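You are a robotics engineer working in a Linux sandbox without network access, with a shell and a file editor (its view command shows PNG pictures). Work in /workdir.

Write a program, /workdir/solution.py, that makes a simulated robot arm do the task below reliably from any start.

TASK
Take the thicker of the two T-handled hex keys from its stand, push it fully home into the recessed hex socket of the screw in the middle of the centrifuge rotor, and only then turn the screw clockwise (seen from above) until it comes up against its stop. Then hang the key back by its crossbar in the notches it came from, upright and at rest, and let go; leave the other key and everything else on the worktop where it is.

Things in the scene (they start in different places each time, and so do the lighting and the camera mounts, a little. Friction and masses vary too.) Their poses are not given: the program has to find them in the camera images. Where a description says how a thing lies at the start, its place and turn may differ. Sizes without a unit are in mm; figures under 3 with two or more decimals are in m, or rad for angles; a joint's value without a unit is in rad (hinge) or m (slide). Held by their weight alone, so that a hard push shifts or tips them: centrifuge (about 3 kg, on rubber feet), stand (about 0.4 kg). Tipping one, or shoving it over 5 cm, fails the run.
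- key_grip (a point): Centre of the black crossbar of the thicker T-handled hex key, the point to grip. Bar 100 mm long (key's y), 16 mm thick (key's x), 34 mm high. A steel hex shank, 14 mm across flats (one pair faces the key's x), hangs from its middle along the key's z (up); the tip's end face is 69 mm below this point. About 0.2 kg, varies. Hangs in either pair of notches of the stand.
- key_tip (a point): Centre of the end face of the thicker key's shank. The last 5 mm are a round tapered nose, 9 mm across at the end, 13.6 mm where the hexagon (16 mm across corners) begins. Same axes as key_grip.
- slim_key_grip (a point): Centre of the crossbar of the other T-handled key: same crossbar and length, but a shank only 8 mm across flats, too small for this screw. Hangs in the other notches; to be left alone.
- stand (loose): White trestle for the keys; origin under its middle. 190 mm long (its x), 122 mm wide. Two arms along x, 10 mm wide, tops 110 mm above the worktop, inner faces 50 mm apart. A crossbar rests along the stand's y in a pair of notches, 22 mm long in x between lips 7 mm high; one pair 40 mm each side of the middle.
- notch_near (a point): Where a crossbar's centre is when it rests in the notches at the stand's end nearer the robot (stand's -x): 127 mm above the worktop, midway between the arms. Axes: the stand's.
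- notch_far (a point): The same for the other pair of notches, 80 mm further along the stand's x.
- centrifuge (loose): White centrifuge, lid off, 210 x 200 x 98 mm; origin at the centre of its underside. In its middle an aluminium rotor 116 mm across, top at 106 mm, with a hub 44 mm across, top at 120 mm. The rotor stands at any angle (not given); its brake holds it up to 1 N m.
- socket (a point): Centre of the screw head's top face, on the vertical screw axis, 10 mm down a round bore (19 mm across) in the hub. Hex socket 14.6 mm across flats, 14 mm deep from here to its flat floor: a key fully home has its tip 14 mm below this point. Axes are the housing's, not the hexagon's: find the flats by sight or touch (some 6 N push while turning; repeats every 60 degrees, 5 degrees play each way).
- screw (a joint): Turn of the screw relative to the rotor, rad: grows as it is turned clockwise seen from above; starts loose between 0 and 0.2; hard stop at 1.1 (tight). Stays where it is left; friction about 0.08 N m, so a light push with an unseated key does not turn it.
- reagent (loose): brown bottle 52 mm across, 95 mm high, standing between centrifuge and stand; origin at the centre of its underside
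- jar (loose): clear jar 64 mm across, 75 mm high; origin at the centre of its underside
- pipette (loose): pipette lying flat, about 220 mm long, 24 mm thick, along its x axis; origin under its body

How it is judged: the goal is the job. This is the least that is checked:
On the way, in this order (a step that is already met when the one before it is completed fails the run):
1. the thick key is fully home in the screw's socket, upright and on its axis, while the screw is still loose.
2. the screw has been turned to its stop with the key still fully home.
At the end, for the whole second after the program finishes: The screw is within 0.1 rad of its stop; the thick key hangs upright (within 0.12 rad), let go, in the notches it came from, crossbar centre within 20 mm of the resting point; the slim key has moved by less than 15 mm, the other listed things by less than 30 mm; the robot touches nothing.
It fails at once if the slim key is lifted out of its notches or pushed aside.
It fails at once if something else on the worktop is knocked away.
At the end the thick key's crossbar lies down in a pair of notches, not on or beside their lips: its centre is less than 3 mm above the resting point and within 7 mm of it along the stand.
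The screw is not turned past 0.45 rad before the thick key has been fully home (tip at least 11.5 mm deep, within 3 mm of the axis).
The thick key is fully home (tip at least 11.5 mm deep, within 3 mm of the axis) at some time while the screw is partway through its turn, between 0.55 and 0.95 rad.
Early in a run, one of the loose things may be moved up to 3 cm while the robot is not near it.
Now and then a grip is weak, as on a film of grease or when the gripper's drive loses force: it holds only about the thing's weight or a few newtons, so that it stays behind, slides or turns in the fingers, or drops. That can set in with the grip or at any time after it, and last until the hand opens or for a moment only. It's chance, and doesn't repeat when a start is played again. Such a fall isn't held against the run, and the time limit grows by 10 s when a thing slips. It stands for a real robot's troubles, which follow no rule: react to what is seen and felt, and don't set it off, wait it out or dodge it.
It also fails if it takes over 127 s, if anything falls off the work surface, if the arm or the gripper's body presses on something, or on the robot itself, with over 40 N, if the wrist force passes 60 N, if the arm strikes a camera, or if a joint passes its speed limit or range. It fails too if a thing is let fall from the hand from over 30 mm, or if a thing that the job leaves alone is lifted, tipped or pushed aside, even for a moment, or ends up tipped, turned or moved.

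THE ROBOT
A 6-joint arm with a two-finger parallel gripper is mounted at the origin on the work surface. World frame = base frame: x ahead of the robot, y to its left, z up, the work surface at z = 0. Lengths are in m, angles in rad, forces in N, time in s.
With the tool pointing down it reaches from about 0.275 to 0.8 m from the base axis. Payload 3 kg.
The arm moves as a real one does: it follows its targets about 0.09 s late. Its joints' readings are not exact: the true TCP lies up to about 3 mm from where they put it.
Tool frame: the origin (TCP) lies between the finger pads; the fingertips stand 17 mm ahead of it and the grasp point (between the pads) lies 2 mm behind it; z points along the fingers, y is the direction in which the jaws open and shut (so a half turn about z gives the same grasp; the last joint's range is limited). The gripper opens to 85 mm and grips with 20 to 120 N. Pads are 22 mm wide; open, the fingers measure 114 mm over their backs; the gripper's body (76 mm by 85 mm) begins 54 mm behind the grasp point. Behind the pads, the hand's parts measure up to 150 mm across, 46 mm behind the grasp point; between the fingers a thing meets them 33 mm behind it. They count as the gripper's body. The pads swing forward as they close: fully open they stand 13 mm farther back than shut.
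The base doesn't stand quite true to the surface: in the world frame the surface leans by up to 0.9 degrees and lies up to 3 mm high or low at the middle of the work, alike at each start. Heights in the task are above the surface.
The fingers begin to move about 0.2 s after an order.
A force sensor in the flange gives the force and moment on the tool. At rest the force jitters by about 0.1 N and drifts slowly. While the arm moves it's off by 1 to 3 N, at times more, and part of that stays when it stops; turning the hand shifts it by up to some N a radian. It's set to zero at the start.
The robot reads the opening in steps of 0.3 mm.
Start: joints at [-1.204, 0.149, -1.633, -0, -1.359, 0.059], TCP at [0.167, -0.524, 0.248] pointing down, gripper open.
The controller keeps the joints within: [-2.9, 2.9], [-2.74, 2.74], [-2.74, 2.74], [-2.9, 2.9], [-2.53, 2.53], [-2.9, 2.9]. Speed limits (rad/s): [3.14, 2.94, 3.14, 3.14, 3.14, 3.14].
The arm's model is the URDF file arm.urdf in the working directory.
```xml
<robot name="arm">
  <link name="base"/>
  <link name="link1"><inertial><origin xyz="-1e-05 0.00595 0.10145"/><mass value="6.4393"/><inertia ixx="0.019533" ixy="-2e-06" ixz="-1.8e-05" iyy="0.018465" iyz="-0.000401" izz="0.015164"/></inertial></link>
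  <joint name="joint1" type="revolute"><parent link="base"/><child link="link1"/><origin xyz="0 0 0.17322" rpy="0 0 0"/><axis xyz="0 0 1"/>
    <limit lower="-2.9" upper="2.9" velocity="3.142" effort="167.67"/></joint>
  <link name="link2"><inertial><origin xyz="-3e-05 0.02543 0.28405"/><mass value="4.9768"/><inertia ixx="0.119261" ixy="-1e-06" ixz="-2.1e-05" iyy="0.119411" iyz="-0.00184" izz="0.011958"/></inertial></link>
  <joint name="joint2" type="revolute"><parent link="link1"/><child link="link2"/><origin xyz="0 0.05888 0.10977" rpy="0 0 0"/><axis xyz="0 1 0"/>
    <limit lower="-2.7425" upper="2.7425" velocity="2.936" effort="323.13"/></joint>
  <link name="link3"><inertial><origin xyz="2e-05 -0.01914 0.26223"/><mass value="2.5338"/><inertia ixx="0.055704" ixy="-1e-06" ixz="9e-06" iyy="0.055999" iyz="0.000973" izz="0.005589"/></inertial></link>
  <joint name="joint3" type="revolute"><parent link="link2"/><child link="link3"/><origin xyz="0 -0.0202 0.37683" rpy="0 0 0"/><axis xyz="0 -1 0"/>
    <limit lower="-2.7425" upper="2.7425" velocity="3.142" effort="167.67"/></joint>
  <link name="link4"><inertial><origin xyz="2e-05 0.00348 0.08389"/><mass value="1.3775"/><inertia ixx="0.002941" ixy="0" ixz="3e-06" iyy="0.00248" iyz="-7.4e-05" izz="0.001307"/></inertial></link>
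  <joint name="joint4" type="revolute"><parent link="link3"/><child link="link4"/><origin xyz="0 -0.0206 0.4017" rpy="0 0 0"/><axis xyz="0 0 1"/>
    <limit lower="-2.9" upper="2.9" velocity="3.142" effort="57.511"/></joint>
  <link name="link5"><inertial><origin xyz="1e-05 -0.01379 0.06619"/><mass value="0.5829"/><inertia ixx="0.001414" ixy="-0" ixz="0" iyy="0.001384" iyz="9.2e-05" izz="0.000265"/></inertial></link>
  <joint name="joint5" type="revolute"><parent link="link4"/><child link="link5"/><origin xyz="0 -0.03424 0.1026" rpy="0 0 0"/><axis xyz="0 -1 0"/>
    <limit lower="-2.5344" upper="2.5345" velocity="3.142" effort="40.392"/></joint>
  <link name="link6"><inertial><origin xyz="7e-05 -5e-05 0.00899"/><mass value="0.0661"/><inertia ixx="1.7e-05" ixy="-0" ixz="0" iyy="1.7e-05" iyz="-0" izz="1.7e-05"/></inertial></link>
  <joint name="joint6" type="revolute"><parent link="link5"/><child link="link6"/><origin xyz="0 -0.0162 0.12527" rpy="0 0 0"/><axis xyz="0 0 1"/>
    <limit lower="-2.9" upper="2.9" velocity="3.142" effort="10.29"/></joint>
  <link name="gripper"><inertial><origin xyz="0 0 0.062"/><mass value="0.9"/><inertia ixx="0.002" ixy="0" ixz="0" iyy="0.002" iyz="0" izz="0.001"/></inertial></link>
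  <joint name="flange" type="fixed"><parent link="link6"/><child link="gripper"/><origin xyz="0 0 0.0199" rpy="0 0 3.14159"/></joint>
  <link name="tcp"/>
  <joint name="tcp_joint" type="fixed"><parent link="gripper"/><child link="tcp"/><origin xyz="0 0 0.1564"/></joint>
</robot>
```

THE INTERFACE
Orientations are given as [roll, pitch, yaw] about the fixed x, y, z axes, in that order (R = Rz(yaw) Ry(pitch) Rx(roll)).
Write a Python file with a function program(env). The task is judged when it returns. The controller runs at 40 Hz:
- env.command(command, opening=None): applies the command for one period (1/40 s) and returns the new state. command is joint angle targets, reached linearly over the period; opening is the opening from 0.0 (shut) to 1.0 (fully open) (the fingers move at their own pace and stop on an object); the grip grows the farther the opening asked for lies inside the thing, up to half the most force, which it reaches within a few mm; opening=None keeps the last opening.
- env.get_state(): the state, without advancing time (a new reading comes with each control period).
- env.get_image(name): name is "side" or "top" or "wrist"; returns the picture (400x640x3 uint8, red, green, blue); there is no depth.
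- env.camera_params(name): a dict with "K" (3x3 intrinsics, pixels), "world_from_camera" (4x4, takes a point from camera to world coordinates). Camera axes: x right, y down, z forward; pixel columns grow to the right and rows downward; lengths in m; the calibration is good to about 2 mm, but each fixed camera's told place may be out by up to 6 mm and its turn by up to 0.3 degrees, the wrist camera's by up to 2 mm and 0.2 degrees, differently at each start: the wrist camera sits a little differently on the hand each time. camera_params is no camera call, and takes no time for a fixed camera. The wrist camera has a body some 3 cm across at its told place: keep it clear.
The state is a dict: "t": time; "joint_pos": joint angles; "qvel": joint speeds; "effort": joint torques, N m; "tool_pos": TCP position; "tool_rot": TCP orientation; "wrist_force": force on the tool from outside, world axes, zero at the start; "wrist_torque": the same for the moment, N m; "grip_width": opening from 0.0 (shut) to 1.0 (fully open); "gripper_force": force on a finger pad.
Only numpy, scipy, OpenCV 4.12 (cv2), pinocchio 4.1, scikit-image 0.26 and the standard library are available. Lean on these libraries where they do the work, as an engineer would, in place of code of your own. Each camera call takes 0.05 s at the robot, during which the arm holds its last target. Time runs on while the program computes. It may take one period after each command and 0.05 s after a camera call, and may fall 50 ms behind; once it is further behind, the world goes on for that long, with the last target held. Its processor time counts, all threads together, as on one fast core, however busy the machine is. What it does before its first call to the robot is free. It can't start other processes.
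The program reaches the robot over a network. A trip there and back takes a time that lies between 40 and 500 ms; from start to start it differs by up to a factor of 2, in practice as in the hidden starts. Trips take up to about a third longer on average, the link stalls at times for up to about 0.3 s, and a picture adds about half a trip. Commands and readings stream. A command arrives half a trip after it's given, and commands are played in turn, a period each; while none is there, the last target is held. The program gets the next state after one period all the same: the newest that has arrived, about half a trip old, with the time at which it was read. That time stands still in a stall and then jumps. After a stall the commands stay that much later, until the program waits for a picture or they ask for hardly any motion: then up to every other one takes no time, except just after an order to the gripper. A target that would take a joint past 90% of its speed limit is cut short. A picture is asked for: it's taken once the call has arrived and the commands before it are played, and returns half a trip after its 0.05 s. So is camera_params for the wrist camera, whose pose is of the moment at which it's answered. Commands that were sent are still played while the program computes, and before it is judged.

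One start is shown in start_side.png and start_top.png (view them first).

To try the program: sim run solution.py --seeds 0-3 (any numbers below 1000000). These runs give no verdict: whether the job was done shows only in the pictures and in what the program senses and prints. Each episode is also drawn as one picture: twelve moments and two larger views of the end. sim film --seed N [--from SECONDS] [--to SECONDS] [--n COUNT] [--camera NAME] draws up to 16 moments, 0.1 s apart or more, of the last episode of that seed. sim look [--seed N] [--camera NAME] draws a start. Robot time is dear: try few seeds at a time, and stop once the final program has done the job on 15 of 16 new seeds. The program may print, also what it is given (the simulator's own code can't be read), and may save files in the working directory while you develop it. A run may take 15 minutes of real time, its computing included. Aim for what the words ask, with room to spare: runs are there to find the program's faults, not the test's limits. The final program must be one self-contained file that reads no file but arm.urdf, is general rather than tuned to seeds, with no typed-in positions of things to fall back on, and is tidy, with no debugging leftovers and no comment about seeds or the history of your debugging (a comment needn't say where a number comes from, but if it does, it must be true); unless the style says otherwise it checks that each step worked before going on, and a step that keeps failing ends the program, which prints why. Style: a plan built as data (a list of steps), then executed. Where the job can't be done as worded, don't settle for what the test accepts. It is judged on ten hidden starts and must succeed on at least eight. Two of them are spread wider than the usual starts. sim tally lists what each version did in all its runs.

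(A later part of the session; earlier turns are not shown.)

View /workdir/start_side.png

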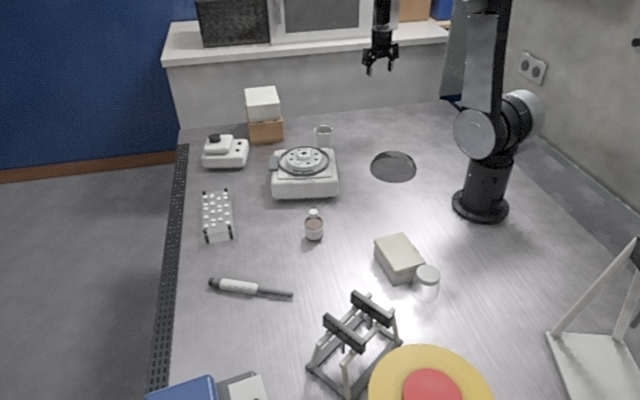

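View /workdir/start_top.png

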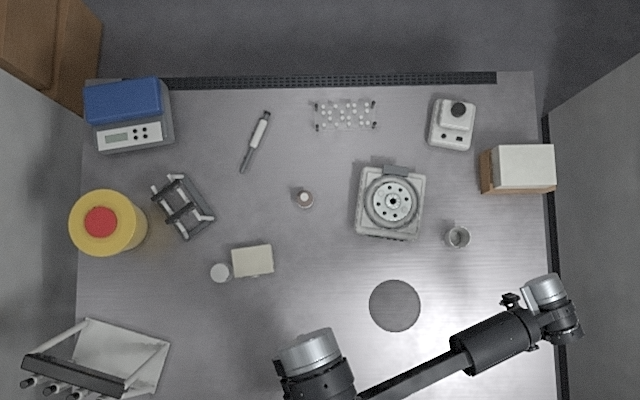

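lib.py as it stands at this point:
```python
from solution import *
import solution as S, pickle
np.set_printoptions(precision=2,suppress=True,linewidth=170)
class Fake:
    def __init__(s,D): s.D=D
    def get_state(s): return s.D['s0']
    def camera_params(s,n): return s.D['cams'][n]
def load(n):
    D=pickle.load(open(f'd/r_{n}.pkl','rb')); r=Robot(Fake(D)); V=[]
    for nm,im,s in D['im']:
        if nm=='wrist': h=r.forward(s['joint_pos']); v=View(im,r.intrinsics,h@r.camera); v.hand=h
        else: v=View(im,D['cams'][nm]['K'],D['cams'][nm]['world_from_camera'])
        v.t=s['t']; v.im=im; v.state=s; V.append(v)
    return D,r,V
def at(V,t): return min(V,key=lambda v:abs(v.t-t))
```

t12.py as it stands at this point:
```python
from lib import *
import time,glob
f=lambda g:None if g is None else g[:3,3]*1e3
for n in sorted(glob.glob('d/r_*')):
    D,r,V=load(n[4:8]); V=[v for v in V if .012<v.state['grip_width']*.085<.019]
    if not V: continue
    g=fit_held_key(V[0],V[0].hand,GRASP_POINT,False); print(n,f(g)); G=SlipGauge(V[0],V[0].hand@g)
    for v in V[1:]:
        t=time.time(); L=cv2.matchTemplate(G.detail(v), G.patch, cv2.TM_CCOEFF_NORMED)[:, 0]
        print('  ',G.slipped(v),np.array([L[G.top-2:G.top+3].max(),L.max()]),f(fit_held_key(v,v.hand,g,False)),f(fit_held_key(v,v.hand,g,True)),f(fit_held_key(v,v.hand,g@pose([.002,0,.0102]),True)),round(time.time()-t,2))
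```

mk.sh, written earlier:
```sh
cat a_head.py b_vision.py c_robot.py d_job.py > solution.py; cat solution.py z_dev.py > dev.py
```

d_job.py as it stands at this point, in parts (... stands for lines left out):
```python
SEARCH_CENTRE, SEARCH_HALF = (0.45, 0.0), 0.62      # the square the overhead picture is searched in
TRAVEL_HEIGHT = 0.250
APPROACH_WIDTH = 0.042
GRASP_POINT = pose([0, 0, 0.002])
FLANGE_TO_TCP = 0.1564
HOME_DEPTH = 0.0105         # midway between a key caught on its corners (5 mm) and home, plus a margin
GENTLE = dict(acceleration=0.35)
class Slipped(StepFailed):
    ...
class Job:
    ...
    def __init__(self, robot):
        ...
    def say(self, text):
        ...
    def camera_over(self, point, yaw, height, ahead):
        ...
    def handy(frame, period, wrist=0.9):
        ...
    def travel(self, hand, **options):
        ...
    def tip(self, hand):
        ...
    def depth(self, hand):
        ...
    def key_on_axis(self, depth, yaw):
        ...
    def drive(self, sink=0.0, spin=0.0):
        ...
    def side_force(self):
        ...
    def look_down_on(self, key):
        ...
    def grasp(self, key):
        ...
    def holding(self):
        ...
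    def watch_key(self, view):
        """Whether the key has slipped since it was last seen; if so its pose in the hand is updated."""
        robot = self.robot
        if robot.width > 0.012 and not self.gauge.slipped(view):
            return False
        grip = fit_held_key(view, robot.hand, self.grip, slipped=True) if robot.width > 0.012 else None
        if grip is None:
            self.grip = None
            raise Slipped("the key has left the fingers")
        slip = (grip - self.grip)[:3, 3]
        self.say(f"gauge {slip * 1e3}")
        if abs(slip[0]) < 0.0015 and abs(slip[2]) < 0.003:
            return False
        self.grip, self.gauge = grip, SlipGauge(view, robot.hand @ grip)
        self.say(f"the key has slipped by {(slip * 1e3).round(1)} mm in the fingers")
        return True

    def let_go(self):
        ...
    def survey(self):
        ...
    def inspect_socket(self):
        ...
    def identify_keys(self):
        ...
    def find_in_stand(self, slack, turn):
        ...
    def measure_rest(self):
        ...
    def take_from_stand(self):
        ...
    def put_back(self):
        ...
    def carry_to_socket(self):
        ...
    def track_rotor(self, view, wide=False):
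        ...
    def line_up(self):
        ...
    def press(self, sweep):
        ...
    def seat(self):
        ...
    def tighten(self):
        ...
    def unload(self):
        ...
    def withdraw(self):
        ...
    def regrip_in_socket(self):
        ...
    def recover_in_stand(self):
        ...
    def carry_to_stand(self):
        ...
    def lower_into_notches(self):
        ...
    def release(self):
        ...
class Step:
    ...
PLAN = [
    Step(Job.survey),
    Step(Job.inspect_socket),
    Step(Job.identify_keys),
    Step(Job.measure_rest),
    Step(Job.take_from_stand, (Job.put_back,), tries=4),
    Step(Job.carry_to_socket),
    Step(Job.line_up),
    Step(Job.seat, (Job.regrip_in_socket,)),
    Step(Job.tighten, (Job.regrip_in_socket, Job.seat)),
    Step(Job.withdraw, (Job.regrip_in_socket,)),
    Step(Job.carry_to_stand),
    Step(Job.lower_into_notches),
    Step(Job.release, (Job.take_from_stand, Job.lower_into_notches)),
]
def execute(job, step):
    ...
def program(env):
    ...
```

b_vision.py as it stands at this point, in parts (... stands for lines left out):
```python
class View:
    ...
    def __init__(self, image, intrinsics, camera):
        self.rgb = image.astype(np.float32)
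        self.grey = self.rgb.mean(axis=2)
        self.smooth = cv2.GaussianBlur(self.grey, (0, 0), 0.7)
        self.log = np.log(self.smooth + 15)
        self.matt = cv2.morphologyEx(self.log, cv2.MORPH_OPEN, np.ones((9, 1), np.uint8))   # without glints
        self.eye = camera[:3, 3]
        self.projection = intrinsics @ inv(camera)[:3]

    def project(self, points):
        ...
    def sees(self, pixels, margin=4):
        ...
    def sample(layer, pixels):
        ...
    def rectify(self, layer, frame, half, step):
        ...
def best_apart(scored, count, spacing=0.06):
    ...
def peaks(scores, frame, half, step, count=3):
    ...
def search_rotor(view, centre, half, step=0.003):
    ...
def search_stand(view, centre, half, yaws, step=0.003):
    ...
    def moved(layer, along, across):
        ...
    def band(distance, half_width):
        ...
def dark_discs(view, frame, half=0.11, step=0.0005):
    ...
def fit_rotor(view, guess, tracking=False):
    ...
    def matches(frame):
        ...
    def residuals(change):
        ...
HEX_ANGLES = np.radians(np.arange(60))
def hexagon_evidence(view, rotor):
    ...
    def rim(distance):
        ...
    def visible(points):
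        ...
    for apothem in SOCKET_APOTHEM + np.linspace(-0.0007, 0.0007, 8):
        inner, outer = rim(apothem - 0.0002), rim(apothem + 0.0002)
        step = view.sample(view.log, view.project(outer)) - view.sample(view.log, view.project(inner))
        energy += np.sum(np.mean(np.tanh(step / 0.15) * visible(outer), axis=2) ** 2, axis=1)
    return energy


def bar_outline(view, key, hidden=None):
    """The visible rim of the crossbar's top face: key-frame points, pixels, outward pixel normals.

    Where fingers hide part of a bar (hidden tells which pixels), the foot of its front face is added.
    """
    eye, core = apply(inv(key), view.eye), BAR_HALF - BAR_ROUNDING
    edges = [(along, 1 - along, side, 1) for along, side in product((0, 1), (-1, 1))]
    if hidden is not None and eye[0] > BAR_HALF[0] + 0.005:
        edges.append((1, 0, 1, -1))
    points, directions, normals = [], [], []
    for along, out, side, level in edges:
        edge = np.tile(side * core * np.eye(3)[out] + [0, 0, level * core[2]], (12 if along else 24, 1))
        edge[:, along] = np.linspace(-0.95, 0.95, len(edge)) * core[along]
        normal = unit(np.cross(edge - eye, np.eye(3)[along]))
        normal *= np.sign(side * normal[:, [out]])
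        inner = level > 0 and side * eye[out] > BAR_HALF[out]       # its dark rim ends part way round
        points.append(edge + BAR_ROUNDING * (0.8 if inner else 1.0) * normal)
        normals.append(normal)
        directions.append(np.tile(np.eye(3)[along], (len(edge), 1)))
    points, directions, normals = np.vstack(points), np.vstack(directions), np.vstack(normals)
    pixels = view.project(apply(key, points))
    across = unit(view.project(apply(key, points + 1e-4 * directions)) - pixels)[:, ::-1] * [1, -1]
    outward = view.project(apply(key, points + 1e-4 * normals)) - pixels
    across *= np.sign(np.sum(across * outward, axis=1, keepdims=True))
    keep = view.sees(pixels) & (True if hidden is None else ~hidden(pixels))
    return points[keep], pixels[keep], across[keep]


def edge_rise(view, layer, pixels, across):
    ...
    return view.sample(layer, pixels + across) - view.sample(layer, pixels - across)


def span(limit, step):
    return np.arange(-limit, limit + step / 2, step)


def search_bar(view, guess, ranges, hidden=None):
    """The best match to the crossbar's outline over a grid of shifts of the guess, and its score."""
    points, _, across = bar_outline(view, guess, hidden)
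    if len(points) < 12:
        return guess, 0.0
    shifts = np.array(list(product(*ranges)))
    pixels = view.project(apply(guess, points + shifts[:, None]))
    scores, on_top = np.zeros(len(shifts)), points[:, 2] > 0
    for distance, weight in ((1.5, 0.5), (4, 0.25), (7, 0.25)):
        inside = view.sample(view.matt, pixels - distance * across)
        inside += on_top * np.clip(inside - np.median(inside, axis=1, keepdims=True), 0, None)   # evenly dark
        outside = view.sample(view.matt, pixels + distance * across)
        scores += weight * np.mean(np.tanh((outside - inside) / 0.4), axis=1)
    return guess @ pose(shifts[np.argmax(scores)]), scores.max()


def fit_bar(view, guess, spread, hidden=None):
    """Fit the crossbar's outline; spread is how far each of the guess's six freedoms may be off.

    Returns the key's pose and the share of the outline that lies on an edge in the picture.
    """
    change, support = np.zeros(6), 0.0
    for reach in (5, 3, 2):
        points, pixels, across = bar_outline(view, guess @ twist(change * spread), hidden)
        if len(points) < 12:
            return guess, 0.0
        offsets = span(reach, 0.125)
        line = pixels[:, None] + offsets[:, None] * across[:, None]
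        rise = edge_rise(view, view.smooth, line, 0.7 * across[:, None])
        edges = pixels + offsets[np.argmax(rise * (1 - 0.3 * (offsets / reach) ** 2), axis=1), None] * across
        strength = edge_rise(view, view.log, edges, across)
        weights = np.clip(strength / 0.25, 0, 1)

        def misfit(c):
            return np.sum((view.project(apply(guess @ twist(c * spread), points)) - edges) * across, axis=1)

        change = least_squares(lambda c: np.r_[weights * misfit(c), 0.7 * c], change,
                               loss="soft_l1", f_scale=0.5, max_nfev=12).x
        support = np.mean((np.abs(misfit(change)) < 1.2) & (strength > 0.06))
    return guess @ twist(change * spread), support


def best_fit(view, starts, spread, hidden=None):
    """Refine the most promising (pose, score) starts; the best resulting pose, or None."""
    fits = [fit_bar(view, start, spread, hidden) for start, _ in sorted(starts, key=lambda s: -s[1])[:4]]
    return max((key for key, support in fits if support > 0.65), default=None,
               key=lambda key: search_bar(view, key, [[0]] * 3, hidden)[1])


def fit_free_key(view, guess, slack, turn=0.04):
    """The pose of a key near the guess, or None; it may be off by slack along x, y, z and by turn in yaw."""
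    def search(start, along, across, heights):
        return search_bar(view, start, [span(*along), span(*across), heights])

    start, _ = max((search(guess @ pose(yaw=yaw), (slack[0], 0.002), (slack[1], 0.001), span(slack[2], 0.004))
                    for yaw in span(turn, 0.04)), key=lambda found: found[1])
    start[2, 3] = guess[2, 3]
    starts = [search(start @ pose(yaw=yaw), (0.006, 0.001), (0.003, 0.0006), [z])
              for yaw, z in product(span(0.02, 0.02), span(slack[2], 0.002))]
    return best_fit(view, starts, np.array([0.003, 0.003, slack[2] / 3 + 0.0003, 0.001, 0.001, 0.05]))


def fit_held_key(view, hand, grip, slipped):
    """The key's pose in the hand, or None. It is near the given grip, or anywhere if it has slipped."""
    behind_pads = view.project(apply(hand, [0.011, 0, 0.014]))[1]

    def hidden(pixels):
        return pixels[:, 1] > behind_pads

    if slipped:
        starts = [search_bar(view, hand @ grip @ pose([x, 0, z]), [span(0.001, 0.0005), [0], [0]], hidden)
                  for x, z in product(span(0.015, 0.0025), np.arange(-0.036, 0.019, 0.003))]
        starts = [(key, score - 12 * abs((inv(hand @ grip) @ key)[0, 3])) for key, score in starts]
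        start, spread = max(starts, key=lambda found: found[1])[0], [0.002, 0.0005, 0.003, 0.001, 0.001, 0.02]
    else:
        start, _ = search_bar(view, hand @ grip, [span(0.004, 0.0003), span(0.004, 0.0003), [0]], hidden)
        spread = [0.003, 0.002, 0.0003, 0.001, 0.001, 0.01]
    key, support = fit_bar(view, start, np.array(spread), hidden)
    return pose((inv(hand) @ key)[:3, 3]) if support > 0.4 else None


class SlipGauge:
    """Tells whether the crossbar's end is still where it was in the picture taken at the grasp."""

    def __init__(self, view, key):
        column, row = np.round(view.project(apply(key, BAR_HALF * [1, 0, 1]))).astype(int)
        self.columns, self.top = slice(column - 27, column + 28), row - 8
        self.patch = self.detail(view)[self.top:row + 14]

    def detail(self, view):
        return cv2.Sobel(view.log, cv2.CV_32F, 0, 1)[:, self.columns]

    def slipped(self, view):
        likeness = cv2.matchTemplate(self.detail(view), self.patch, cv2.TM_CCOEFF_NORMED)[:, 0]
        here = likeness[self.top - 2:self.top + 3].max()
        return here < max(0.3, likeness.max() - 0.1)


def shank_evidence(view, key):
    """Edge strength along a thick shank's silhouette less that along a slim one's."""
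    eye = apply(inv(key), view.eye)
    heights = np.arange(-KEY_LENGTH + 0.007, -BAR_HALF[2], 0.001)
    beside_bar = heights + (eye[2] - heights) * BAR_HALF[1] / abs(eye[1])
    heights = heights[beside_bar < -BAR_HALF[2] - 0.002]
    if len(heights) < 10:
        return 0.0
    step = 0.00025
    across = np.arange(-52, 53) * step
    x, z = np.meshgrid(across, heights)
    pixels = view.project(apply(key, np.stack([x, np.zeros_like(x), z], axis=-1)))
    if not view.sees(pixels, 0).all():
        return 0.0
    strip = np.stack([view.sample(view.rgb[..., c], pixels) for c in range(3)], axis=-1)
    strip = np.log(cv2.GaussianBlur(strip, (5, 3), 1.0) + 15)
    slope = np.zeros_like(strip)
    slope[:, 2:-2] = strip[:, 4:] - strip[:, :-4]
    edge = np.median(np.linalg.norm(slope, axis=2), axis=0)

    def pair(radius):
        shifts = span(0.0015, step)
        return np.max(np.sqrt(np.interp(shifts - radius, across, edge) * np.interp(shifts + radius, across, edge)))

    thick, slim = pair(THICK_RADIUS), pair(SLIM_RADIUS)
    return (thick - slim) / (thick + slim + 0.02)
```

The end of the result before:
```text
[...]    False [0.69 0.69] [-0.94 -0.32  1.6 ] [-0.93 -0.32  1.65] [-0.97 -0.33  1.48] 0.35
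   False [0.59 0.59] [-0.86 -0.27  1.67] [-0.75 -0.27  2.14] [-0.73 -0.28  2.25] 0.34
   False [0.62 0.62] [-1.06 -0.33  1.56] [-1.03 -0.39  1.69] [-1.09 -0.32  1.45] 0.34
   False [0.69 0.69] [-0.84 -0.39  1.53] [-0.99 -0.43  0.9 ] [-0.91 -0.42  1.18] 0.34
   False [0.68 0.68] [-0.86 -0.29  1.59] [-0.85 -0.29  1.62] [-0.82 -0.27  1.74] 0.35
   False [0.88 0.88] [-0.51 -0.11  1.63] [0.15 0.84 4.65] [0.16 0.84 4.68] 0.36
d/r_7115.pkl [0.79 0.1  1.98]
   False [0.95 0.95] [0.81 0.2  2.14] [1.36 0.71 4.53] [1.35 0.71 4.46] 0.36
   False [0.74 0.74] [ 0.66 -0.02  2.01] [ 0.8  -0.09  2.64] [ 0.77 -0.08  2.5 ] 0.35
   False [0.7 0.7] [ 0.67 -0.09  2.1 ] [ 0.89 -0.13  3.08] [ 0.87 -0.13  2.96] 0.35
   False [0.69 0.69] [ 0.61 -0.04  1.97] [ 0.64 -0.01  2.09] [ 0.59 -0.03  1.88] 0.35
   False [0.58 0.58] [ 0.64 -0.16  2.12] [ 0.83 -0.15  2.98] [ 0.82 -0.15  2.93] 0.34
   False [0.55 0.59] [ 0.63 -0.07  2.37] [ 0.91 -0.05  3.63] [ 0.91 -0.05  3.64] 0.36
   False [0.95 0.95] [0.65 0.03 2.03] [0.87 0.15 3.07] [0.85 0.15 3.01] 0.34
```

```bash
cd /workdir; sed -i 's/abs(slip\[2\]) < 0.003/abs(slip[2]) < 0.004/' d_job.py; sh mk.sh; cat > filt.sh <<'E'
grep -vE "s\] (survey|inspect_socket|identify_keys|measure_rest|carry_to_socket|line_up|tighten|withdraw|carry_to_stand|lower_into_notches|release|seat|take_from_stand)$|printed:|drawn" | sed 's/array//g;s/peaks.*limit)//'
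E
sim run dev.py --seeds 5-12 | sh filt.sh
```

```text
seed 5: ran (87.8 s, 1.73 s of it while the program computed)
  : {'wrist_N': 30.64, 'joint_speed': 0.54}
    [  8.8 s] rotor [ 425.4  -258.41   99.02] flats 32 [32 33 32]
    [ 17.2 s] shanks [-0.13 -0.79] [([466.59, 363.27, 127.32]), ([387.2 , 359.67, 126.77])]
    [ 21.7 s] grip [ 3.56 -0.28  2.  ] w 15.3 f 60.3
    [ 28.2 s] rotor moved [ 0.9  -0.37  0.2 ] 0.001
    [ 29.8 s] rotor moved [-0.14  0.09 -0.06] 0.001
    [ 32.9 s] pressed to -3.7 side [1.76 2.67 0.  ] push 8.0 yaw -0.00
    [ 43.4 s] pressed to 6.0 side [10.68 12.76  0.  ] push 23.9 yaw -0.00
    [ 53.6 s] pressed to 5.3 side [5.17 7.37 0.  ] push 12.0 yaw -0.49
    [ 64.0 s] pressed to 14.0 side [ 6.05 10.47  0.  ] push 9.1 yaw -0.07
    [ 70.1 s] turned 1.14 friction 0.115 [ 0.7  -3.87 30.25 -0.73 -0.24  0.2 ]
    [ 70.8 s] rotor moved [-0.3  -1.79 -0.07] -0.001
    [ 78.8 s] slim [0.11 0.67 0.72]
    [ 83.3 s] touch [-0.09  0.16 -0.  ] 3.2
    [ 85.6 s] final [-3.22 -0.47  0.17]
    [ 85.6 s] done: the screw is tight and the key hangs in its notches
    d/r_2595.pkl
seed 6: ran (62.38 s, 1.84 s of it while the program computed)
  : {'wrist_N': 18.82, 'joint_speed': 0.53}
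    [ 10.2 s] rotor [629.63 -52.74 103.2 ] flats 16 [16 15 16]
    [ 17.6 s] shanks [-0.7   0.04] [([535.69, 306.87, 127.73]), ([463.79, 342.49, 127.54])]
    [ 22.7 s] grip [-0.23 -0.77  1.88] w 15.3 f 60.4
    [ 28.2 s] rotor moved [-0.69  0.35  0.21] 0.001
    [ 29.8 s] rotor moved [-0.03  0.05 -0.08] 0.000
    [ 38.5 s] pressed to 15.4 side [-1.25 -1.57  0.  ] push 10.1 yaw -0.00
    [ 45.3 s] turned 1.22 friction 0.082 [-1.04 -0.37 10.87 -0.24  0.25  0.16]
    [ 46.0 s] rotor moved [0.52 0.59 0.13] -0.000
    [ 53.3 s] slim [-0.08  0.7   0.84]
    [ 58.0 s] touch [ 0.05  0.04 -0.23] 2.4
    [ 60.2 s] final [0.12 0.24 0.25]
    [ 60.2 s] done: the screw is tight and the key hangs in its notches
    d/r_9763.pkl
seed 7: ran (61.98 s, 1.92 s of it while the program computed)
  : {'wrist_N': 26.08, 'joint_speed': 0.53}
    [  9.9 s] rotor [ 620.76 -178.53  100.64] flats 31 [30 31 32]
    [ 17.4 s] shanks [-0.72  0.19] [([517.93, 235.83, 126.45]), ([440.22, 240.83, 127.41])]
    [ 22.4 s] grip [0.56 0.77 2.07] w 15.3 f 59.6
    [ 28.1 s] gauge [0.39 0.21 1.5 ]
    [ 28.1 s] rotor moved [0.9  0.15 0.3 ] 0.001
    [ 29.8 s] rotor moved [-0.17  0.11 -0.1 ] 0.001
    [ 38.2 s] pressed to 14.3 side [0.28 2.8  0.  ] push 9.3 yaw -0.00
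    [ 44.9 s] turned 1.20 friction 0.089 [ 2.08 10.32 15.96  2.33 -0.5   0.17]
    [ 45.6 s] rotor moved [0.19 0.52 0.19] -0.001
    [ 52.8 s] slim [ -1.   -10.99   0.11]
    [ 57.5 s] touch [-0.03  0.08 -0.38] 2.9
    [ 59.8 s] final [-0.52  0.36  0.27]
    [ 59.8 s] done: the screw is tight and the key hangs in its notches
    d/r_9431.pkl
seed 8: ran (60.82 s, 1.6 s of it while the program computed)
  : {'wrist_N': 20.86, 'joint_speed': 0.53}
    [  9.9 s] rotor [ 523.52 -176.4   100.86] flats 13 [13 14 13]
    [ 17.5 s] shanks [ 0.41 -0.54] [([542.11, 203.22, 125.14]), ([483.01, 254.87, 127.06])]
    [ 22.4 s] grip [-0.01  1.32  1.88] w 15.3 f 59.5
    [ 27.8 s] rotor moved [ 1.81 -0.81  0.22] 0.001
    [ 29.4 s] rotor moved [-0.39  0.29 -0.02] 0.001
    [ 37.5 s] pressed to 14.3 side [-4.45  2.16  0.  ] push 10.4 yaw -0.00
    [ 43.7 s] turned 1.15 friction 0.086 [-8.32  9.57 18.46  2.16  1.92  0.17]
    [ 44.4 s] rotor moved [-0.79  0.76  0.07] 0.002
    [ 51.5 s] slim [-0.73  0.96  0.12]
    [ 56.1 s] touch [-0.07  0.19 -0.18] 3.2
    [ 58.7 s] final [ 0.2  -0.68  0.11]
    [ 58.7 s] done: the screw is tight and the key hangs in its notches
    d/r_4599.pkl
seed 9: ran (87.03 s, 2.93 s of it while the program computed)
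  : {'wrist_N': 28.57, 'joint_speed': 0.52}
    [  8.7 s] rotor [ 488.02 -284.83  100.17] flats 19 [20 20 18]
    [ 16.9 s] shanks [-0.18 -0.5 ] [([516.64, 359.75, 127.37]), ([438.18, 347.17, 127.93])]
    [ 20.5 s] shanks [ 0.27 -1.31] [([516.64, 359.75, 127.37]), ([438.18, 347.17, 127.93])]
    [ 25.2 s] grip [ 4.1  -0.65  0.79] w 15.3 f 60.4
    [ 31.7 s] rotor moved [-0.26  0.29  0.02] 0.000
    [ 33.2 s] rotor moved [-0.18 -0.02 -0.06] 0.001
    [ 36.5 s] pressed to -4.0 side [4.51 8.88 0.  ] push 6.5 yaw -0.00
    [ 37.3 s] pressed to -3.9 side [9.49 8.22 0.  ] push 5.0 yaw -0.00
    [ 54.3 s] pressed to 16.0 side [ 3.64 12.44  0.  ] push 8.9 yaw 0.01
    [ 54.7 s] gauge [-5.39 -0.15  2.44]
    [ 54.7 s] the key has slipped by [-5.4 -0.1  2.4] mm in the fingers
    [ 54.7 s] failed: the key slid as it was pushed
    [ 54.7 s] regrip_in_socket
    [ 56.9 s] key in socket tilt 0.008 yaw 0.01 [ 487.71 -285.34  158.2 ]
    [ 61.3 s] grip [-0.45 -0.07  2.03] w 15.3 f 60.3
    [ 61.8 s] pressed to 14.6 side [-3.52 -0.37  0.  ] push 18.5 yaw 0.02
    [ 68.8 s] turned 1.26 friction 0.108 [-4.37 -4.75 17.54 -0.82  1.01  0.19]
    [ 69.4 s] rotor moved [-0.14  0.15 -0.04] 0.001
    [ 77.9 s] gauge [-0.21 -0.08 -1.67]
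    [ 77.9 s] slim [-1.04  0.36  0.75]
    [ 82.7 s] touch [ 0.1   0.02 -0.17] 2.9
    [ 84.9 s] final [ 0.12  0.18 -0.23]
    [ 84.9 s] done: the screw is tight and the key hangs in its notches
    d/r_3020.pkl
seed 10: ran (60.52 s, 1.68 s of it while the program computed)
  : {'wrist_N': 17.8, 'joint_speed': 0.55}
    [  9.2 s] rotor [ 480.29 -276.83   98.51] flats 28 [29 28 28]
    [ 16.8 s] shanks [ 0.39 -0.74] [([578.67, 191.5 , 123.46]), ([498.92, 188.14, 124.72])]
    [ 21.6 s] grip [-0.62  1.27  1.97] w 15.3 f 59.5
    [ 27.3 s] rotor moved [0.8  0.32 0.17] 0.001
    [ 29.0 s] rotor moved [-0.   -0.19 -0.45] 0.001
    [ 37.3 s] pressed to 14.8 side [-0.98 -1.73  0.  ] push 10.6 yaw -0.00
    [ 43.3 s] turned 1.14 friction 0.091 [-1.69  4.84 12.21  1.25  0.41  0.17]
    [ 43.9 s] rotor moved [0.46 1.65 0.28] -0.001
    [ 51.4 s] slim [-1.41  0.56  0.52]
    [ 56.0 s] touch [ 0.06 -0.13 -0.35] 2.9
    [ 58.3 s] final [-0.63 -0.03  0.27]
    [ 58.3 s] done: the screw is tight and the key hangs in its notches
    d/r_9466.pkl
seed 11: ran (60.98 s, 1.57 s of it while the program computed)
  : {'wrist_N': 31.84, 'joint_speed': 0.52}
    [  9.2 s] rotor [ 450.95 -210.31   99.21] flats 28 [29 28 27]
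    [ 16.7 s] shanks [-0.59  0.19] [([524.55, 179.45, 124.61]), ([448.29, 199.78, 125.37])]
    [ 21.8 s] grip [ 0.19 -0.39  2.16] w 15.3 f 60.0
    [ 27.3 s] rotor moved [-0.07 -0.09  0.44] -0.000
    [ 29.0 s] rotor moved [-0.53  0.3  -0.06] 0.001
    [ 36.8 s] pressed to 13.8 side [-0.96  5.39  0.  ] push 10.4 yaw -0.00
    [ 43.2 s] turned 1.17 friction 0.111 [-4.72 14.2  20.3   3.36  1.02  0.19]
    [ 43.8 s] rotor moved [-0.61  1.21  0.26] -0.000
    [ 51.8 s] slim [0.19 0.68 0.09]
    [ 56.5 s] touch [-0.07  0.17  0.03] 3.2
    [ 58.8 s] final [-0.57  0.12  0.33]
    [ 58.8 s] done: the screw is tight and the key hangs in its notches
    d/r_9621.pkl
seed 12: ran (16.22 s, 0.97 s of it while the program computed)
  : {'wrist_N': 2.13, 'joint_speed': 0.54}
    [  9.2 s] rotor [ 454.71 -205.65  101.73] flats 35 [35 34 35]
    [ 13.7 s] failed: the overhead camera does not show both rotor and stand
    Traceback (most recent call last):
      File "/workdir/dev.py", line 1009, in program
        try: _program(r)
             ~~~~~~~~^^^
      File "/workdir/dev.py", line 985, in program
        if not execute(job, step):
               ~~~~~~~^^^^^^^^^^^
      File "/workdir/dev.py", line 975, in execute
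        action(job)
        ~~~~~~^^^^^
      File "/workdir/dev.py", line 719, in identify_keys
        guess = self.handy(self.stand_guesses[0], np.pi)
                           ~~~~~~~~~~~~~~~~~~^^^
    IndexError: list index out of range
    
    d/r_2231.pkl
8 run
```

```bash
cd /workdir; python - <<'E'
from lib import *
o=[]
for n,t in [('2595',21.7),('3020',25.2)]:
    D,r,V=load(n); v=at(V,t); print(v.grey[135:200,330:340].mean(1).round())
    g=fit_held_key(v,v.hand,GRASP_POINT,False)
    im=cv2.resize(v.im,None,fx=4,fy=4,interpolation=cv2.INTER_CUBIC)
    for p in bar_outline(v,v.hand@g,lambda p:p[:,1]>315)[1]: cv2.circle(im,tuple(np.round(p*4+1.5).astype(int)),2,(255,0,0),-1)
    o.append(im[500:1300,1050:1690])
D,r,V=load('9431'); a=at(V,52.7).im; D,r,V=load('2231'); print([v.t for v in V]); o.append(np.vstack([a,V[-2].im]))
cv2.imwrite('m.png',np.hstack(o)[...,::-1])
j=Job(r); g=j.handy(search_stand(V[0],SEARCH_CENTRE,SEARCH_HALF,np.radians(np.arange(0,180,6)))[0][1],np.pi); v=V[-2]
sc,m=search_stand(v,g[:2,3],.135,yaw_of(g)+span(.3,.05))[0]; print(g[:3,3]*1e3,sc,m[:3,3]*1e3,yaw_of(m))
K=[fit_free_key(v,m@pose([0,s*.04,-.008]),[.016,.007,.008],.08) for s in (-1,1)]; print([None if k is None else (k[:3,3]*1e3,yaw_of(k)) for k in K])
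E
```

View /workdir/m.png

```text
[138. 138. 135. 124. 106. 108.  82.  51.  50.  53.  68. 101. 124. 131. 130. 129. 119. 114. 113. 112. 111. 110. 108. 107. 106. 105. 104. 103. 102. 101. 100.  99. 100.
  99.  98.  98.  96.  75.  62.  62.  74.  91.  75.  86. 110. 131. 144. 130. 108.  92.  83.  82.  82.  80.  81.  80.  79.  79.  79.  77.  79.  78.  78.  78.  79.]
[139. 139. 139. 140. 137. 133. 120. 109. 122.  92.  90.  90.  91.  94. 113. 134. 144. 145. 144. 147. 148. 147. 134. 111. 108. 108. 109. 108. 107. 105. 105. 103. 101.
 100.  99.  98.  96.  97.  96.  94.  94.  92.  94. 102. 104.  87.  74.  72.  85. 100.  94. 102. 116. 128. 132. 116. 100.  89.  85.  84.  84.  85.  84.  84.  84.]
[0.5917, 3.95, 5.25, 7.2083, 9.1417, 13.6, 14.525]
[467.02 351.73 135.35] 0.60571665 [458.53 351.75 135.35] 2.3538346126325145
[(array([487.68, 377.3 , 136.56]), np.float64(2.310898752033051)), (array([429.72, 325.28, 127.53]), np.float64(2.3128404500420165))]
```

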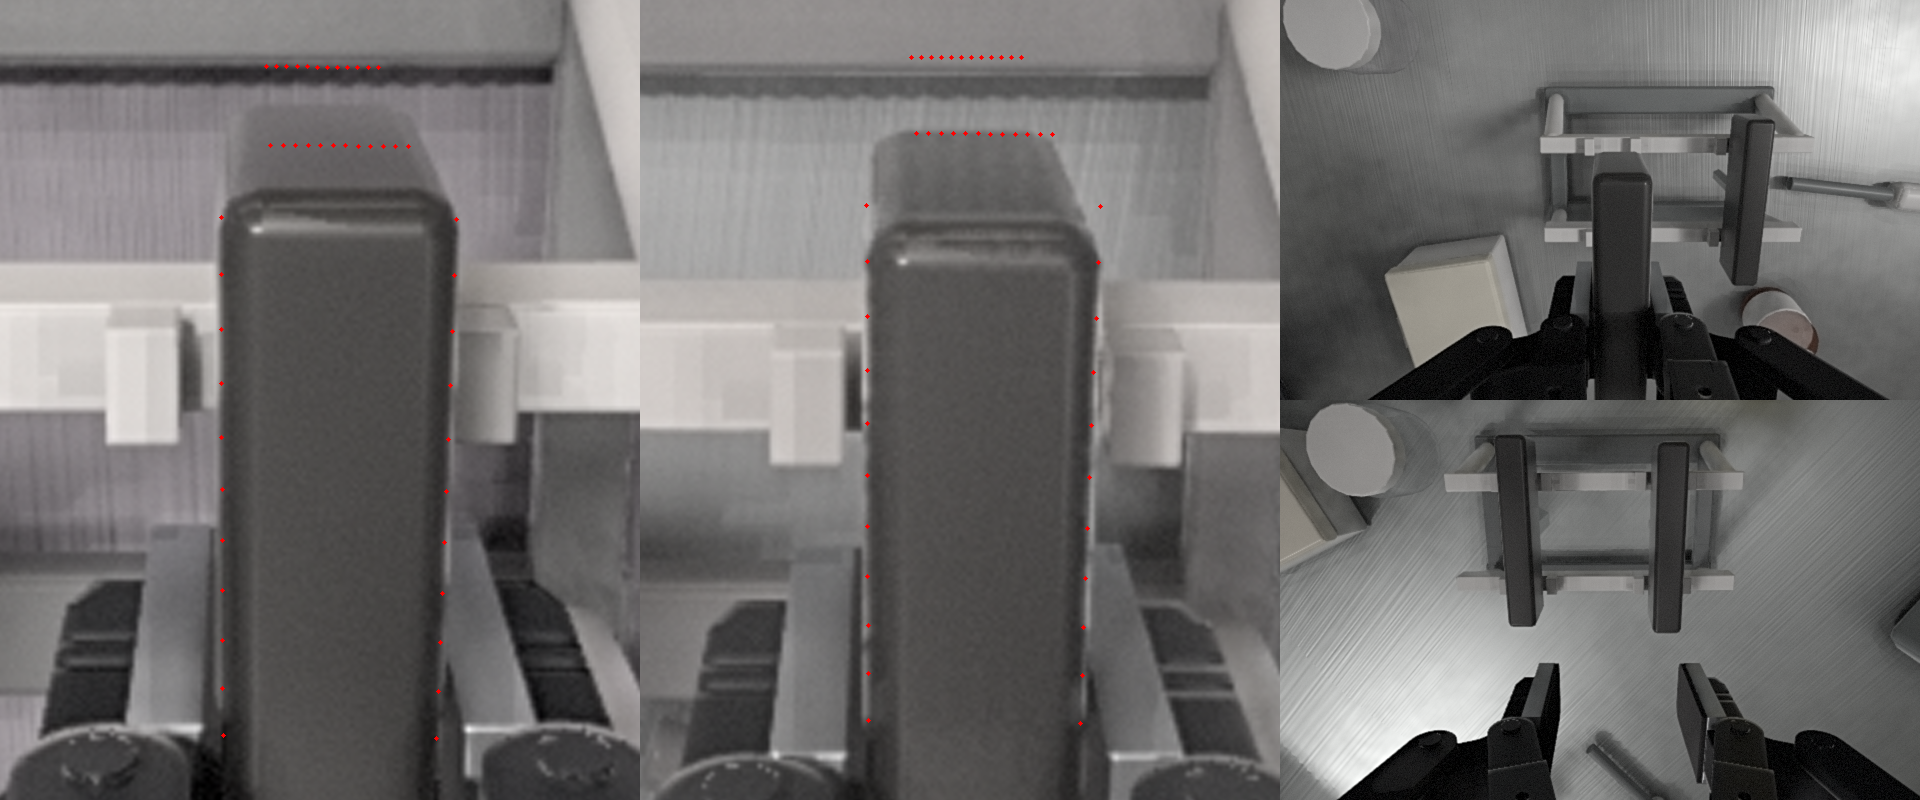

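```bash
cd /workdir; python - <<'E'
from lib import *
D,r,V=load('2231'); v=V[-2]
j=Job(r); g=j.handy(search_stand(V[0],SEARCH_CENTRE,SEARCH_HALF,np.radians(np.arange(0,180,6)))[0][1],np.pi)
sc,m=search_stand(v,g[:2,3],.135,yaw_of(g)+span(.3,.05))[0]
G=m@pose([0,-.04,-.008]); G=pose(G[:3,3],2.312)
for z in span(.012,.002):
    k,s=search_bar(v,G,[span(.016,.0005),span(.007,.0005),[z]]); k2,su=fit_bar(v,k,np.array([.003,.003,.003,.001,.001,.05])); print(k[:3,3]*1e3,round(s,3),k2[:3,3]*1e3,su.round(2),search_bar(v,k2,[[0]]*3)[1].round(3))
k=fit_free_key(v,G,[.016,.007,.008],.08)
im=cv2.resize(v.im,None,fx=5,fy=5,interpolation=cv2.INTER_CUBIC)
for p in bar_outline(v,k)[1]: cv2.circle(im,tuple(np.round(p*5+2).astype(int)),2,(255,0,0),-1)
cv2.imwrite('m.png',im[100:1250,900:2300,::-1])
E
```

View /workdir/m.png

```text
[495.79 373.2  115.35] 0.564 [487.68 377.3  136.55] 1.0 0.749
[494.74 373.6  117.35] 0.547 [487.69 377.3  136.54] 1.0 0.749
[494.07 374.34 119.35] 0.566 [487.69 377.3  136.53] 1.0 0.749
[493.36 374.37 121.35] 0.573 [490.76 375.72 128.44] 1.0 0.736
[491.3  375.88 123.35] 0.58 [490.77 375.72 128.44] 1.0 0.735
[491.3  375.88 125.35] 0.701 [490.76 375.72 128.41] 1.0 0.736
[490.93 375.54 127.35] 0.732 [490.76 375.72 128.45] 1.0 0.735
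[490.6  375.91 129.35] 0.716 [490.76 375.71 128.5 ] 1.0 0.734
[489.55 376.31 131.35] 0.696 [490.75 375.71 128.49] 1.0 0.734
[488.17 377.08 133.35] 0.712 [487.68 377.3  136.56] 1.0 0.749
[487.83 377.45 135.35] 0.747 [487.68 377.31 136.55] 1.0 0.749
[487.46 377.11 137.35] 0.743 [487.67 377.3  136.57] 1.0 0.749
[486.42 377.51 139.35] 0.686 [487.67 377.31 136.6 ] 1.0 0.749
```

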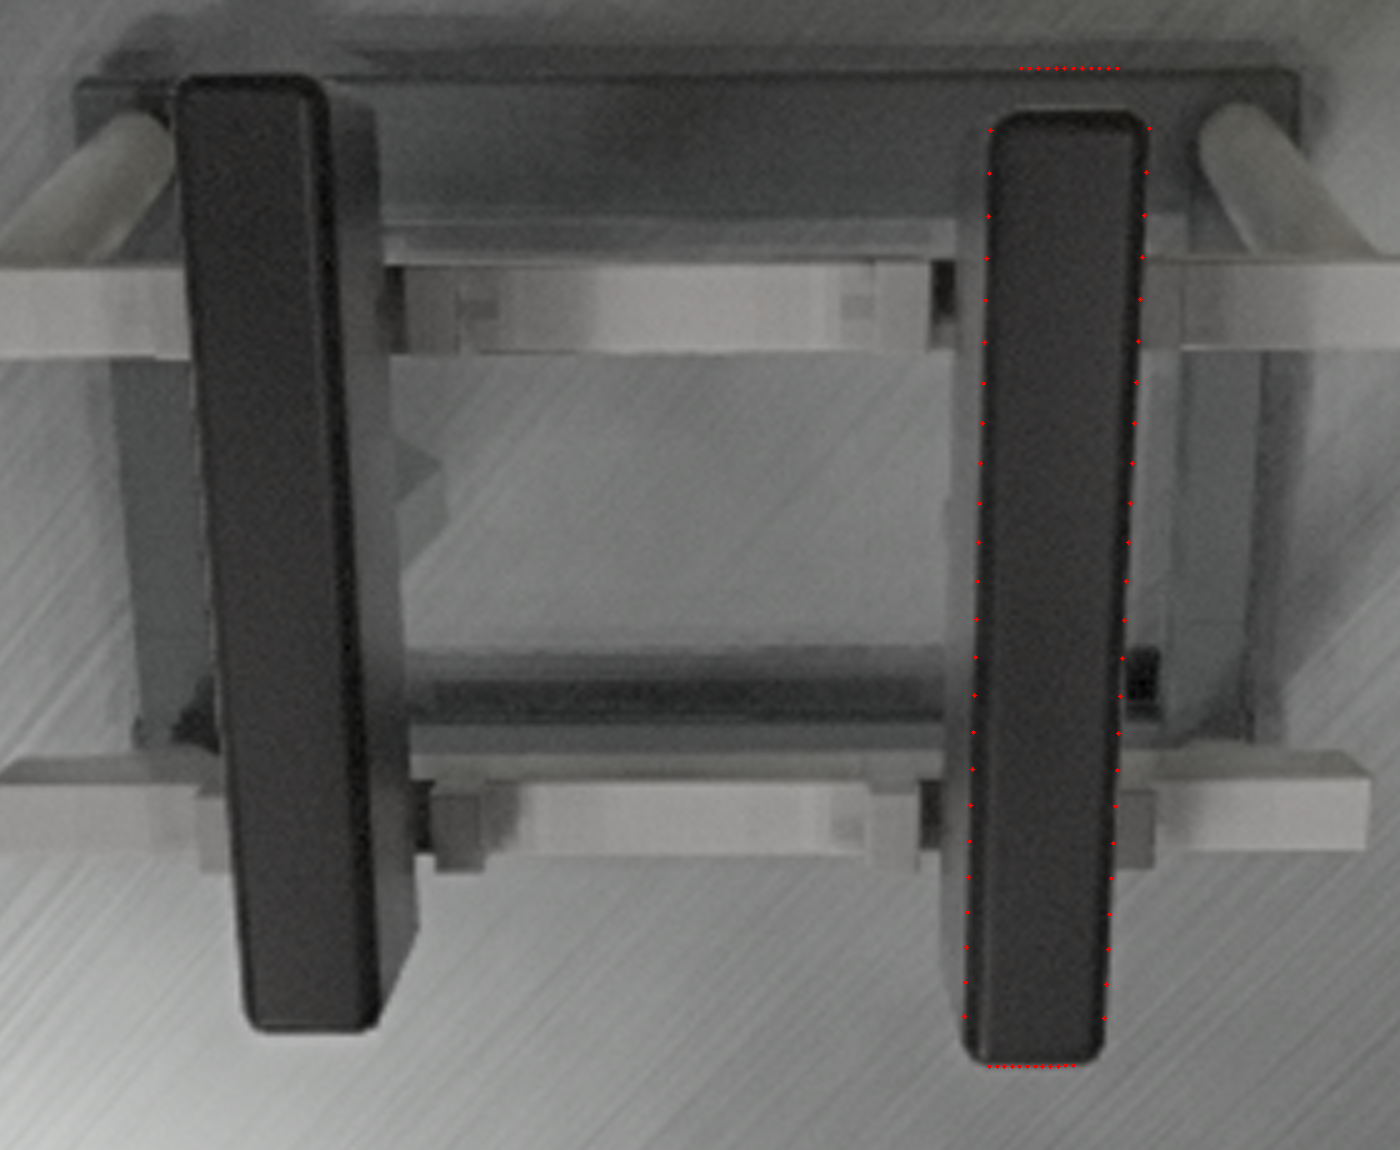

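```bash
cd /workdir; python - <<'E'
s=open('b_vision.py').read()
a=s.index("def bar_outline"); b=s.index("    points, directions, normals = np.vstack")
s=s[:a]+'''def bar_outline(view, key, hidden=None):
    """The visible rim of the crossbar's top face: key-frame points, pixels, outward pixel normals."""
    eye, core = apply(inv(key), view.eye), BAR_HALF - BAR_ROUNDING
    points, directions, normals = [], [], []
    for (along, out), side in product([(0, 1), (1, 0)], (-1, 1)):
        edge = np.tile(side * core * np.eye(3)[out] + [0, 0, core[2]], (12 if along else 24, 1))
        edge[:, along] = np.linspace(-1, 1, len(edge)) * core[along]
        normal = unit(np.cross(edge - eye, np.eye(3)[along]))
        normal *= np.sign(side * normal[:, [out]])
        faces_camera = side * eye[out] > BAR_HALF[out]      # then the dark rim ends part way round
        points.append(edge + BAR_ROUNDING * (0.8 if faces_camera else 1.0) * normal)
        normals.append(normal)
        directions.append(np.tile(np.eye(3)[along], (len(edge), 1)))
'''+s[b:]
s=s.replace('''        self.matt = cv2.morphologyEx(self.log, cv2.MORPH_OPEN, np.ones((9, 1), np.uint8))   # without glints
''','').replace("view.matt","view.log").replace("on_top * ","").replace("scores, on_top = np.zeros(len(shifts)), points[:, 2] > 0","scores = np.zeros(len(shifts))")
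s=s.replace("((1.5, 0.5), (4, 0.25), (7, 0.25))","((1.5, 0.6), (4, 0.4))")
a=s.index("def best_fit"); b=s.index("def shank_evidence")
s=s[:a]+'''def fit_free_key(view, guess, slack, turn=0.04):
    """The pose of a key near the guess, or None; it may be off by slack along x, y, z and by turn in yaw."""
    def search(start, along, across, heights):
        return search_bar(view, start, [span(*along), span(*across), heights])

    def merit(key, score):
        return score - 0.04 * ((key[2, 3] - guess[2, 3]) / max(slack[2], 0.004)) ** 2

    start, _ = max((search(guess @ pose(yaw=yaw), (slack[0], 0.001), (slack[1], 0.001), span(slack[2], 0.004))
                    for yaw in span(turn, 0.04)), key=lambda found: found[1])
    start[2, 3] = guess[2, 3]
    starts = [search(start @ pose(yaw=yaw), (0.006, 0.0006), (0.003, 0.0006), [z])
              for yaw, z in product(span(0.02, 0.02), span(slack[2], 0.002))]
    spread = np.array([0.003, 0.003, slack[2] / 3 + 0.0003, 0.001, 0.001, 0.05])
    fits = [fit_bar(view, key, spread) for key, _ in sorted(starts, key=lambda found: -merit(*found))[:4]]
    return max((key for key, support in fits if support > 0.65), default=None,
               key=lambda key: merit(*search_bar(view, key, [[0]] * 3)))


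class GripWatch:
    """Measures the key in the fingers, and from then on follows the crossbar's end in the pictures."""

    def __init__(self, view, hand, expected):
        self.behind_pads = view.project(apply(hand, [0.011, 0, 0.014]))[1]
        start, _ = search_bar(view, hand @ expected, [span(0.0018, 0.0003), span(0.004, 0.0003), [0]], self.hidden)
        key, self.support = fit_bar(view, start, np.array([0.003, 0.002, 0.0003, 0.001, 0.001, 0.01]), self.hidden)
        self.grip = pose((inv(hand) @ key)[:3, 3])
        self.end = view.project(apply(key, self.END))
        self.columns = slice(round(self.end[0]) - 25, round(self.end[0]) + 26)
        self.top = round(self.end[1]) - 10
        self.patch = self.detail(view)[self.top:self.top + 24]

    END = BAR_HALF * [1, 0, 1] - [0.001, 0, 0.002]

    def hidden(self, pixels):
        return pixels[:, 1] > self.behind_pads

    def detail(self, view):
        return cv2.Sobel(view.log, cv2.CV_32F, 0, 1)[:, self.columns]

    def slip(self, view, hand):
        """How far the key has slid in the hand since the grasp, or None if it is not to be seen.

        The bar's width in the picture gives its height, the end's row then how far it lies along.
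        """
        likeness = cv2.matchTemplate(self.detail(view), self.patch, cv2.TM_CCOEFF_NORMED)[:, 0]
        if likeness[self.top - 2:self.top + 3].max() > max(0.3, likeness.max() - 0.15):
            return np.zeros(3)
        shifts = np.array(list(product(span(0.02, 0.0005), [0], np.arange(-0.036, 0.019, 0.001))))
        rows = view.project(apply(hand @ self.grip, self.END + shifts))[:, 1] - self.end[1] + self.top
        scores = 0.5 * np.interp(rows, np.arange(len(likeness)), likeness) - 8 * np.abs(shifts[:, 0])
        scores += outline_scores(view, hand @ self.grip, shifts, self.hidden)
        start = hand @ self.grip @ pose(shifts[np.argmax(scores)])
        _, support = fit_bar(view, start, np.array([0.001, 0.0005, 0.002, 0.001, 0.05, 0.02]), self.hidden)
        return shifts[np.argmax(scores)] if support > 0.4 else None


'''+s[b:]
a=s.index("def search_bar"); b=s.index("def fit_bar")
s=s[:a]+'''def outline_scores(view, key, shifts, hidden=None):
    """How well the crossbar's outline fits the picture, for each shift of the key along its own axes."""
    points, _, across = bar_outline(view, key, hidden)
    scores = np.zeros(len(shifts))
    if len(points) < 12:
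        return scores
    pixels = view.project(apply(key, points + shifts[:, None]))
    for distance, weight in ((1.5, 0.6), (4, 0.4)):
        inside = view.sample(view.log, pixels - distance * across)
        inside += np.clip(inside - np.median(inside, axis=1, keepdims=True), 0, None)    # a bar is evenly dark
        outside = view.sample(view.log, pixels + distance * across)
        scores += weight * np.mean(np.tanh((outside - inside) / 0.4), axis=1)
    return scores


def search_bar(view, guess, ranges, hidden=None):
    """The best match to the crossbar's outline over a grid of shifts of the guess, and its score."""
    shifts = np.array(list(product(*ranges)), float)
    scores = outline_scores(view, guess, shifts, hidden)
    return guess @ pose(shifts[np.argmax(scores)]), scores.max()


'''+s[b:]
open('b_vision.py','w').write(s)
E
sh mk.sh; cat > t12.py <<'E'
from lib import *
import time,glob
f=lambda g:None if g is None else (g[:3,3]*1e3).round(1)
for n in sorted(glob.glob('d/r_*')):
    D,r,V=load(n[4:8]); j=Job(r); t=time.time()
    g=j.handy(search_stand(V[0],SEARCH_CENTRE,SEARCH_HALF,np.radians(np.arange(0,180,6)))[0][1],np.pi); v=V[5]; t=time.time()
    sc,m=search_stand(v,g[:2,3],.135,yaw_of(g)+span(.3,.05))[0]
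    K=[fit_free_key(v,m@pose([0,s*.04,-.008]),[.016,.007,.008],.08) for s in (-1,1)]; print(n,round(sc,2),f(K[0]),f(K[1]),round(time.time()-t,2))
    H=[v for v in V[1:] if .012<v.state['grip_width']*.085<.019]
    if not H: continue
    th=int(np.argmin([np.linalg.norm((k-H[0].hand)[:3,3]) for k in K])); pre=[v for v in V[6:] if v.t<H[0].t and v.hand[2,3]>.17][-1]
    k=fit_free_key(pre,K[th],[.008,.008,.004]); k2=fit_free_key(pre,K[th]@pose([.007,.006,.003],.1),[.02,.02,.008],.24)
    G=GripWatch(H[0],H[0].hand,GRASP_POINT); print('   pre',f(k-K[th]),f(k2-k),'grip',f(G.grip),round(G.support,2),'slim',[f(fit_free_key(v,K[1-th],[.006,.014,0],.08)-K[1-th]) for v in H[-1:] if np.linalg.norm((v.hand-k)[:2,3])<.03])
    print('   ',[G.slip(v,v.hand)*1e3 for v in H[1:] if np.any(G.slip(v,v.hand))])
E
python t12.py
```

```text
d/r_0136.pkl 0.58 [661.5 204.6 126.2] [587.4 235.6 127. ] 0.67
   pre [ 0.4 -0.1  0.3] [ 0.  0. -0.] grip [-0.3 -0.6  2. ] 1.0 slim []
    []
d/r_2231.pkl 0.61 [490.8 375.7 128.4] [429.7 325.3 127.5] 0.61
d/r_2595.pkl 0.49 [466.6 363.3 127.3] [387.2 359.7 126.8] 0.61
   pre [ 0.3 -0.2 -0.5] [ 0. -0. -0.] grip [ 0.7 -0.3  2. ] 1.0 slim [array([0.1, 0.7, 0.7])]
    []
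d/r_2650.pkl 0.55 [612.8 203.5 124.7] [533.5 204.8 125.8] 0.69
   pre [-0.5  1.  -0.4] [-0.  0.  0.] grip [-1.6  1.4  2. ] 1.0 slim []
    []
d/r_3020.pkl 0.5 [516.6 359.7 127.4] [438.2 347.2 128. ] 0.63
   pre [-0.5  1.5 -0. ] [-0. -0.  0.] grip [-1.6 -0.6  1.5] 1.0 slim [array([-1.1,  0.3,  0.6])]
    [array([ 0.5,  0. , -2. ]), array([ 0.5,  0. , -2. ]), array([ 0.5,  0. , -2. ]), array([ 0.5,  0. , -2. ]), array([ 1.,  0., -1.])]
d/r_3709.pkl 0.69 [629.3 272.6 124.6] [551.1 291.4 125. ] 0.61
   pre [-1.   0.8 -0.5] [-0. -0. -0.] grip [ 0.  -0.1  2.5] 0.97 slim [array([-1.2,  1.2,  0.1])]
    []
d/r_4084.pkl 0.57 [446.1 259.4 126.4] [376.1 222.7 124.7] 0.6
   pre [-1.6  0.5 -0.1] [-0.  0.  0.] grip [-0.9 -0.1  1.7] 1.0 slim [array([-1. ,  0.2,  0.6])]
    []
d/r_4599.pkl 0.67 [542.1 203.2 125.1] [483.  254.9 127. ] 0.62
   pre [-0.2 -0.3  0.4] [0.  0.  0.1] grip [0.2 1.4 2. ] 0.9 slim [array([-0.7,  0.9,  0.1])]
    []
d/r_7115.pkl 0.53 [586.1 287.7 127.3] [507.7 297.  127.1] 0.72
   pre [ 0.5 -0.  -0.1] [0.  0.  0.1] grip [0.8 0.1 2. ] 1.0 slim [array([-0.5,  0.6,  0.6])]
    []
d/r_9431.pkl 0.65 [517.9 235.8 126.4] [438.7 240.9 127.2] 0.68
   pre [ 0.4  0.4 -0.7] [ 0. -0. -0.] grip [0.6 0.8 2.1] 1.0 slim [array([-0.4,  1. ,  0.4])]
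    []
d/r_9466.pkl 0.58 [578.7 191.5 123.4] [498.9 188.1 124.7] 0.65
   pre [ 0.1  0.8 -0.1] [ 0. -0. -0.] grip [-0.6  1.2  2. ] 0.93 slim [array([-1.4,  0.6,  0.6])]
    []
d/r_9621.pkl 0.63 [524.5 179.5 124.7] [448.3 199.8 125.4] 0.69
   pre [-0.5  0.7 -0.4] [0. 0. 0.] grip [ 0.2 -0.4  2.2] 1.0 slim [array([0.2, 0.7, 0.1])]
    []
d/r_9763.pkl 0.71 [535.7 306.9 127.7] [463.8 342.5 127.5] 0.66
   pre [-0.2  0.  -0.1] [0. 0. 0.] grip [-0.1 -0.8  1.9] 0.97 slim [array([-0.1,  0.7,  0.8])]
    []
```

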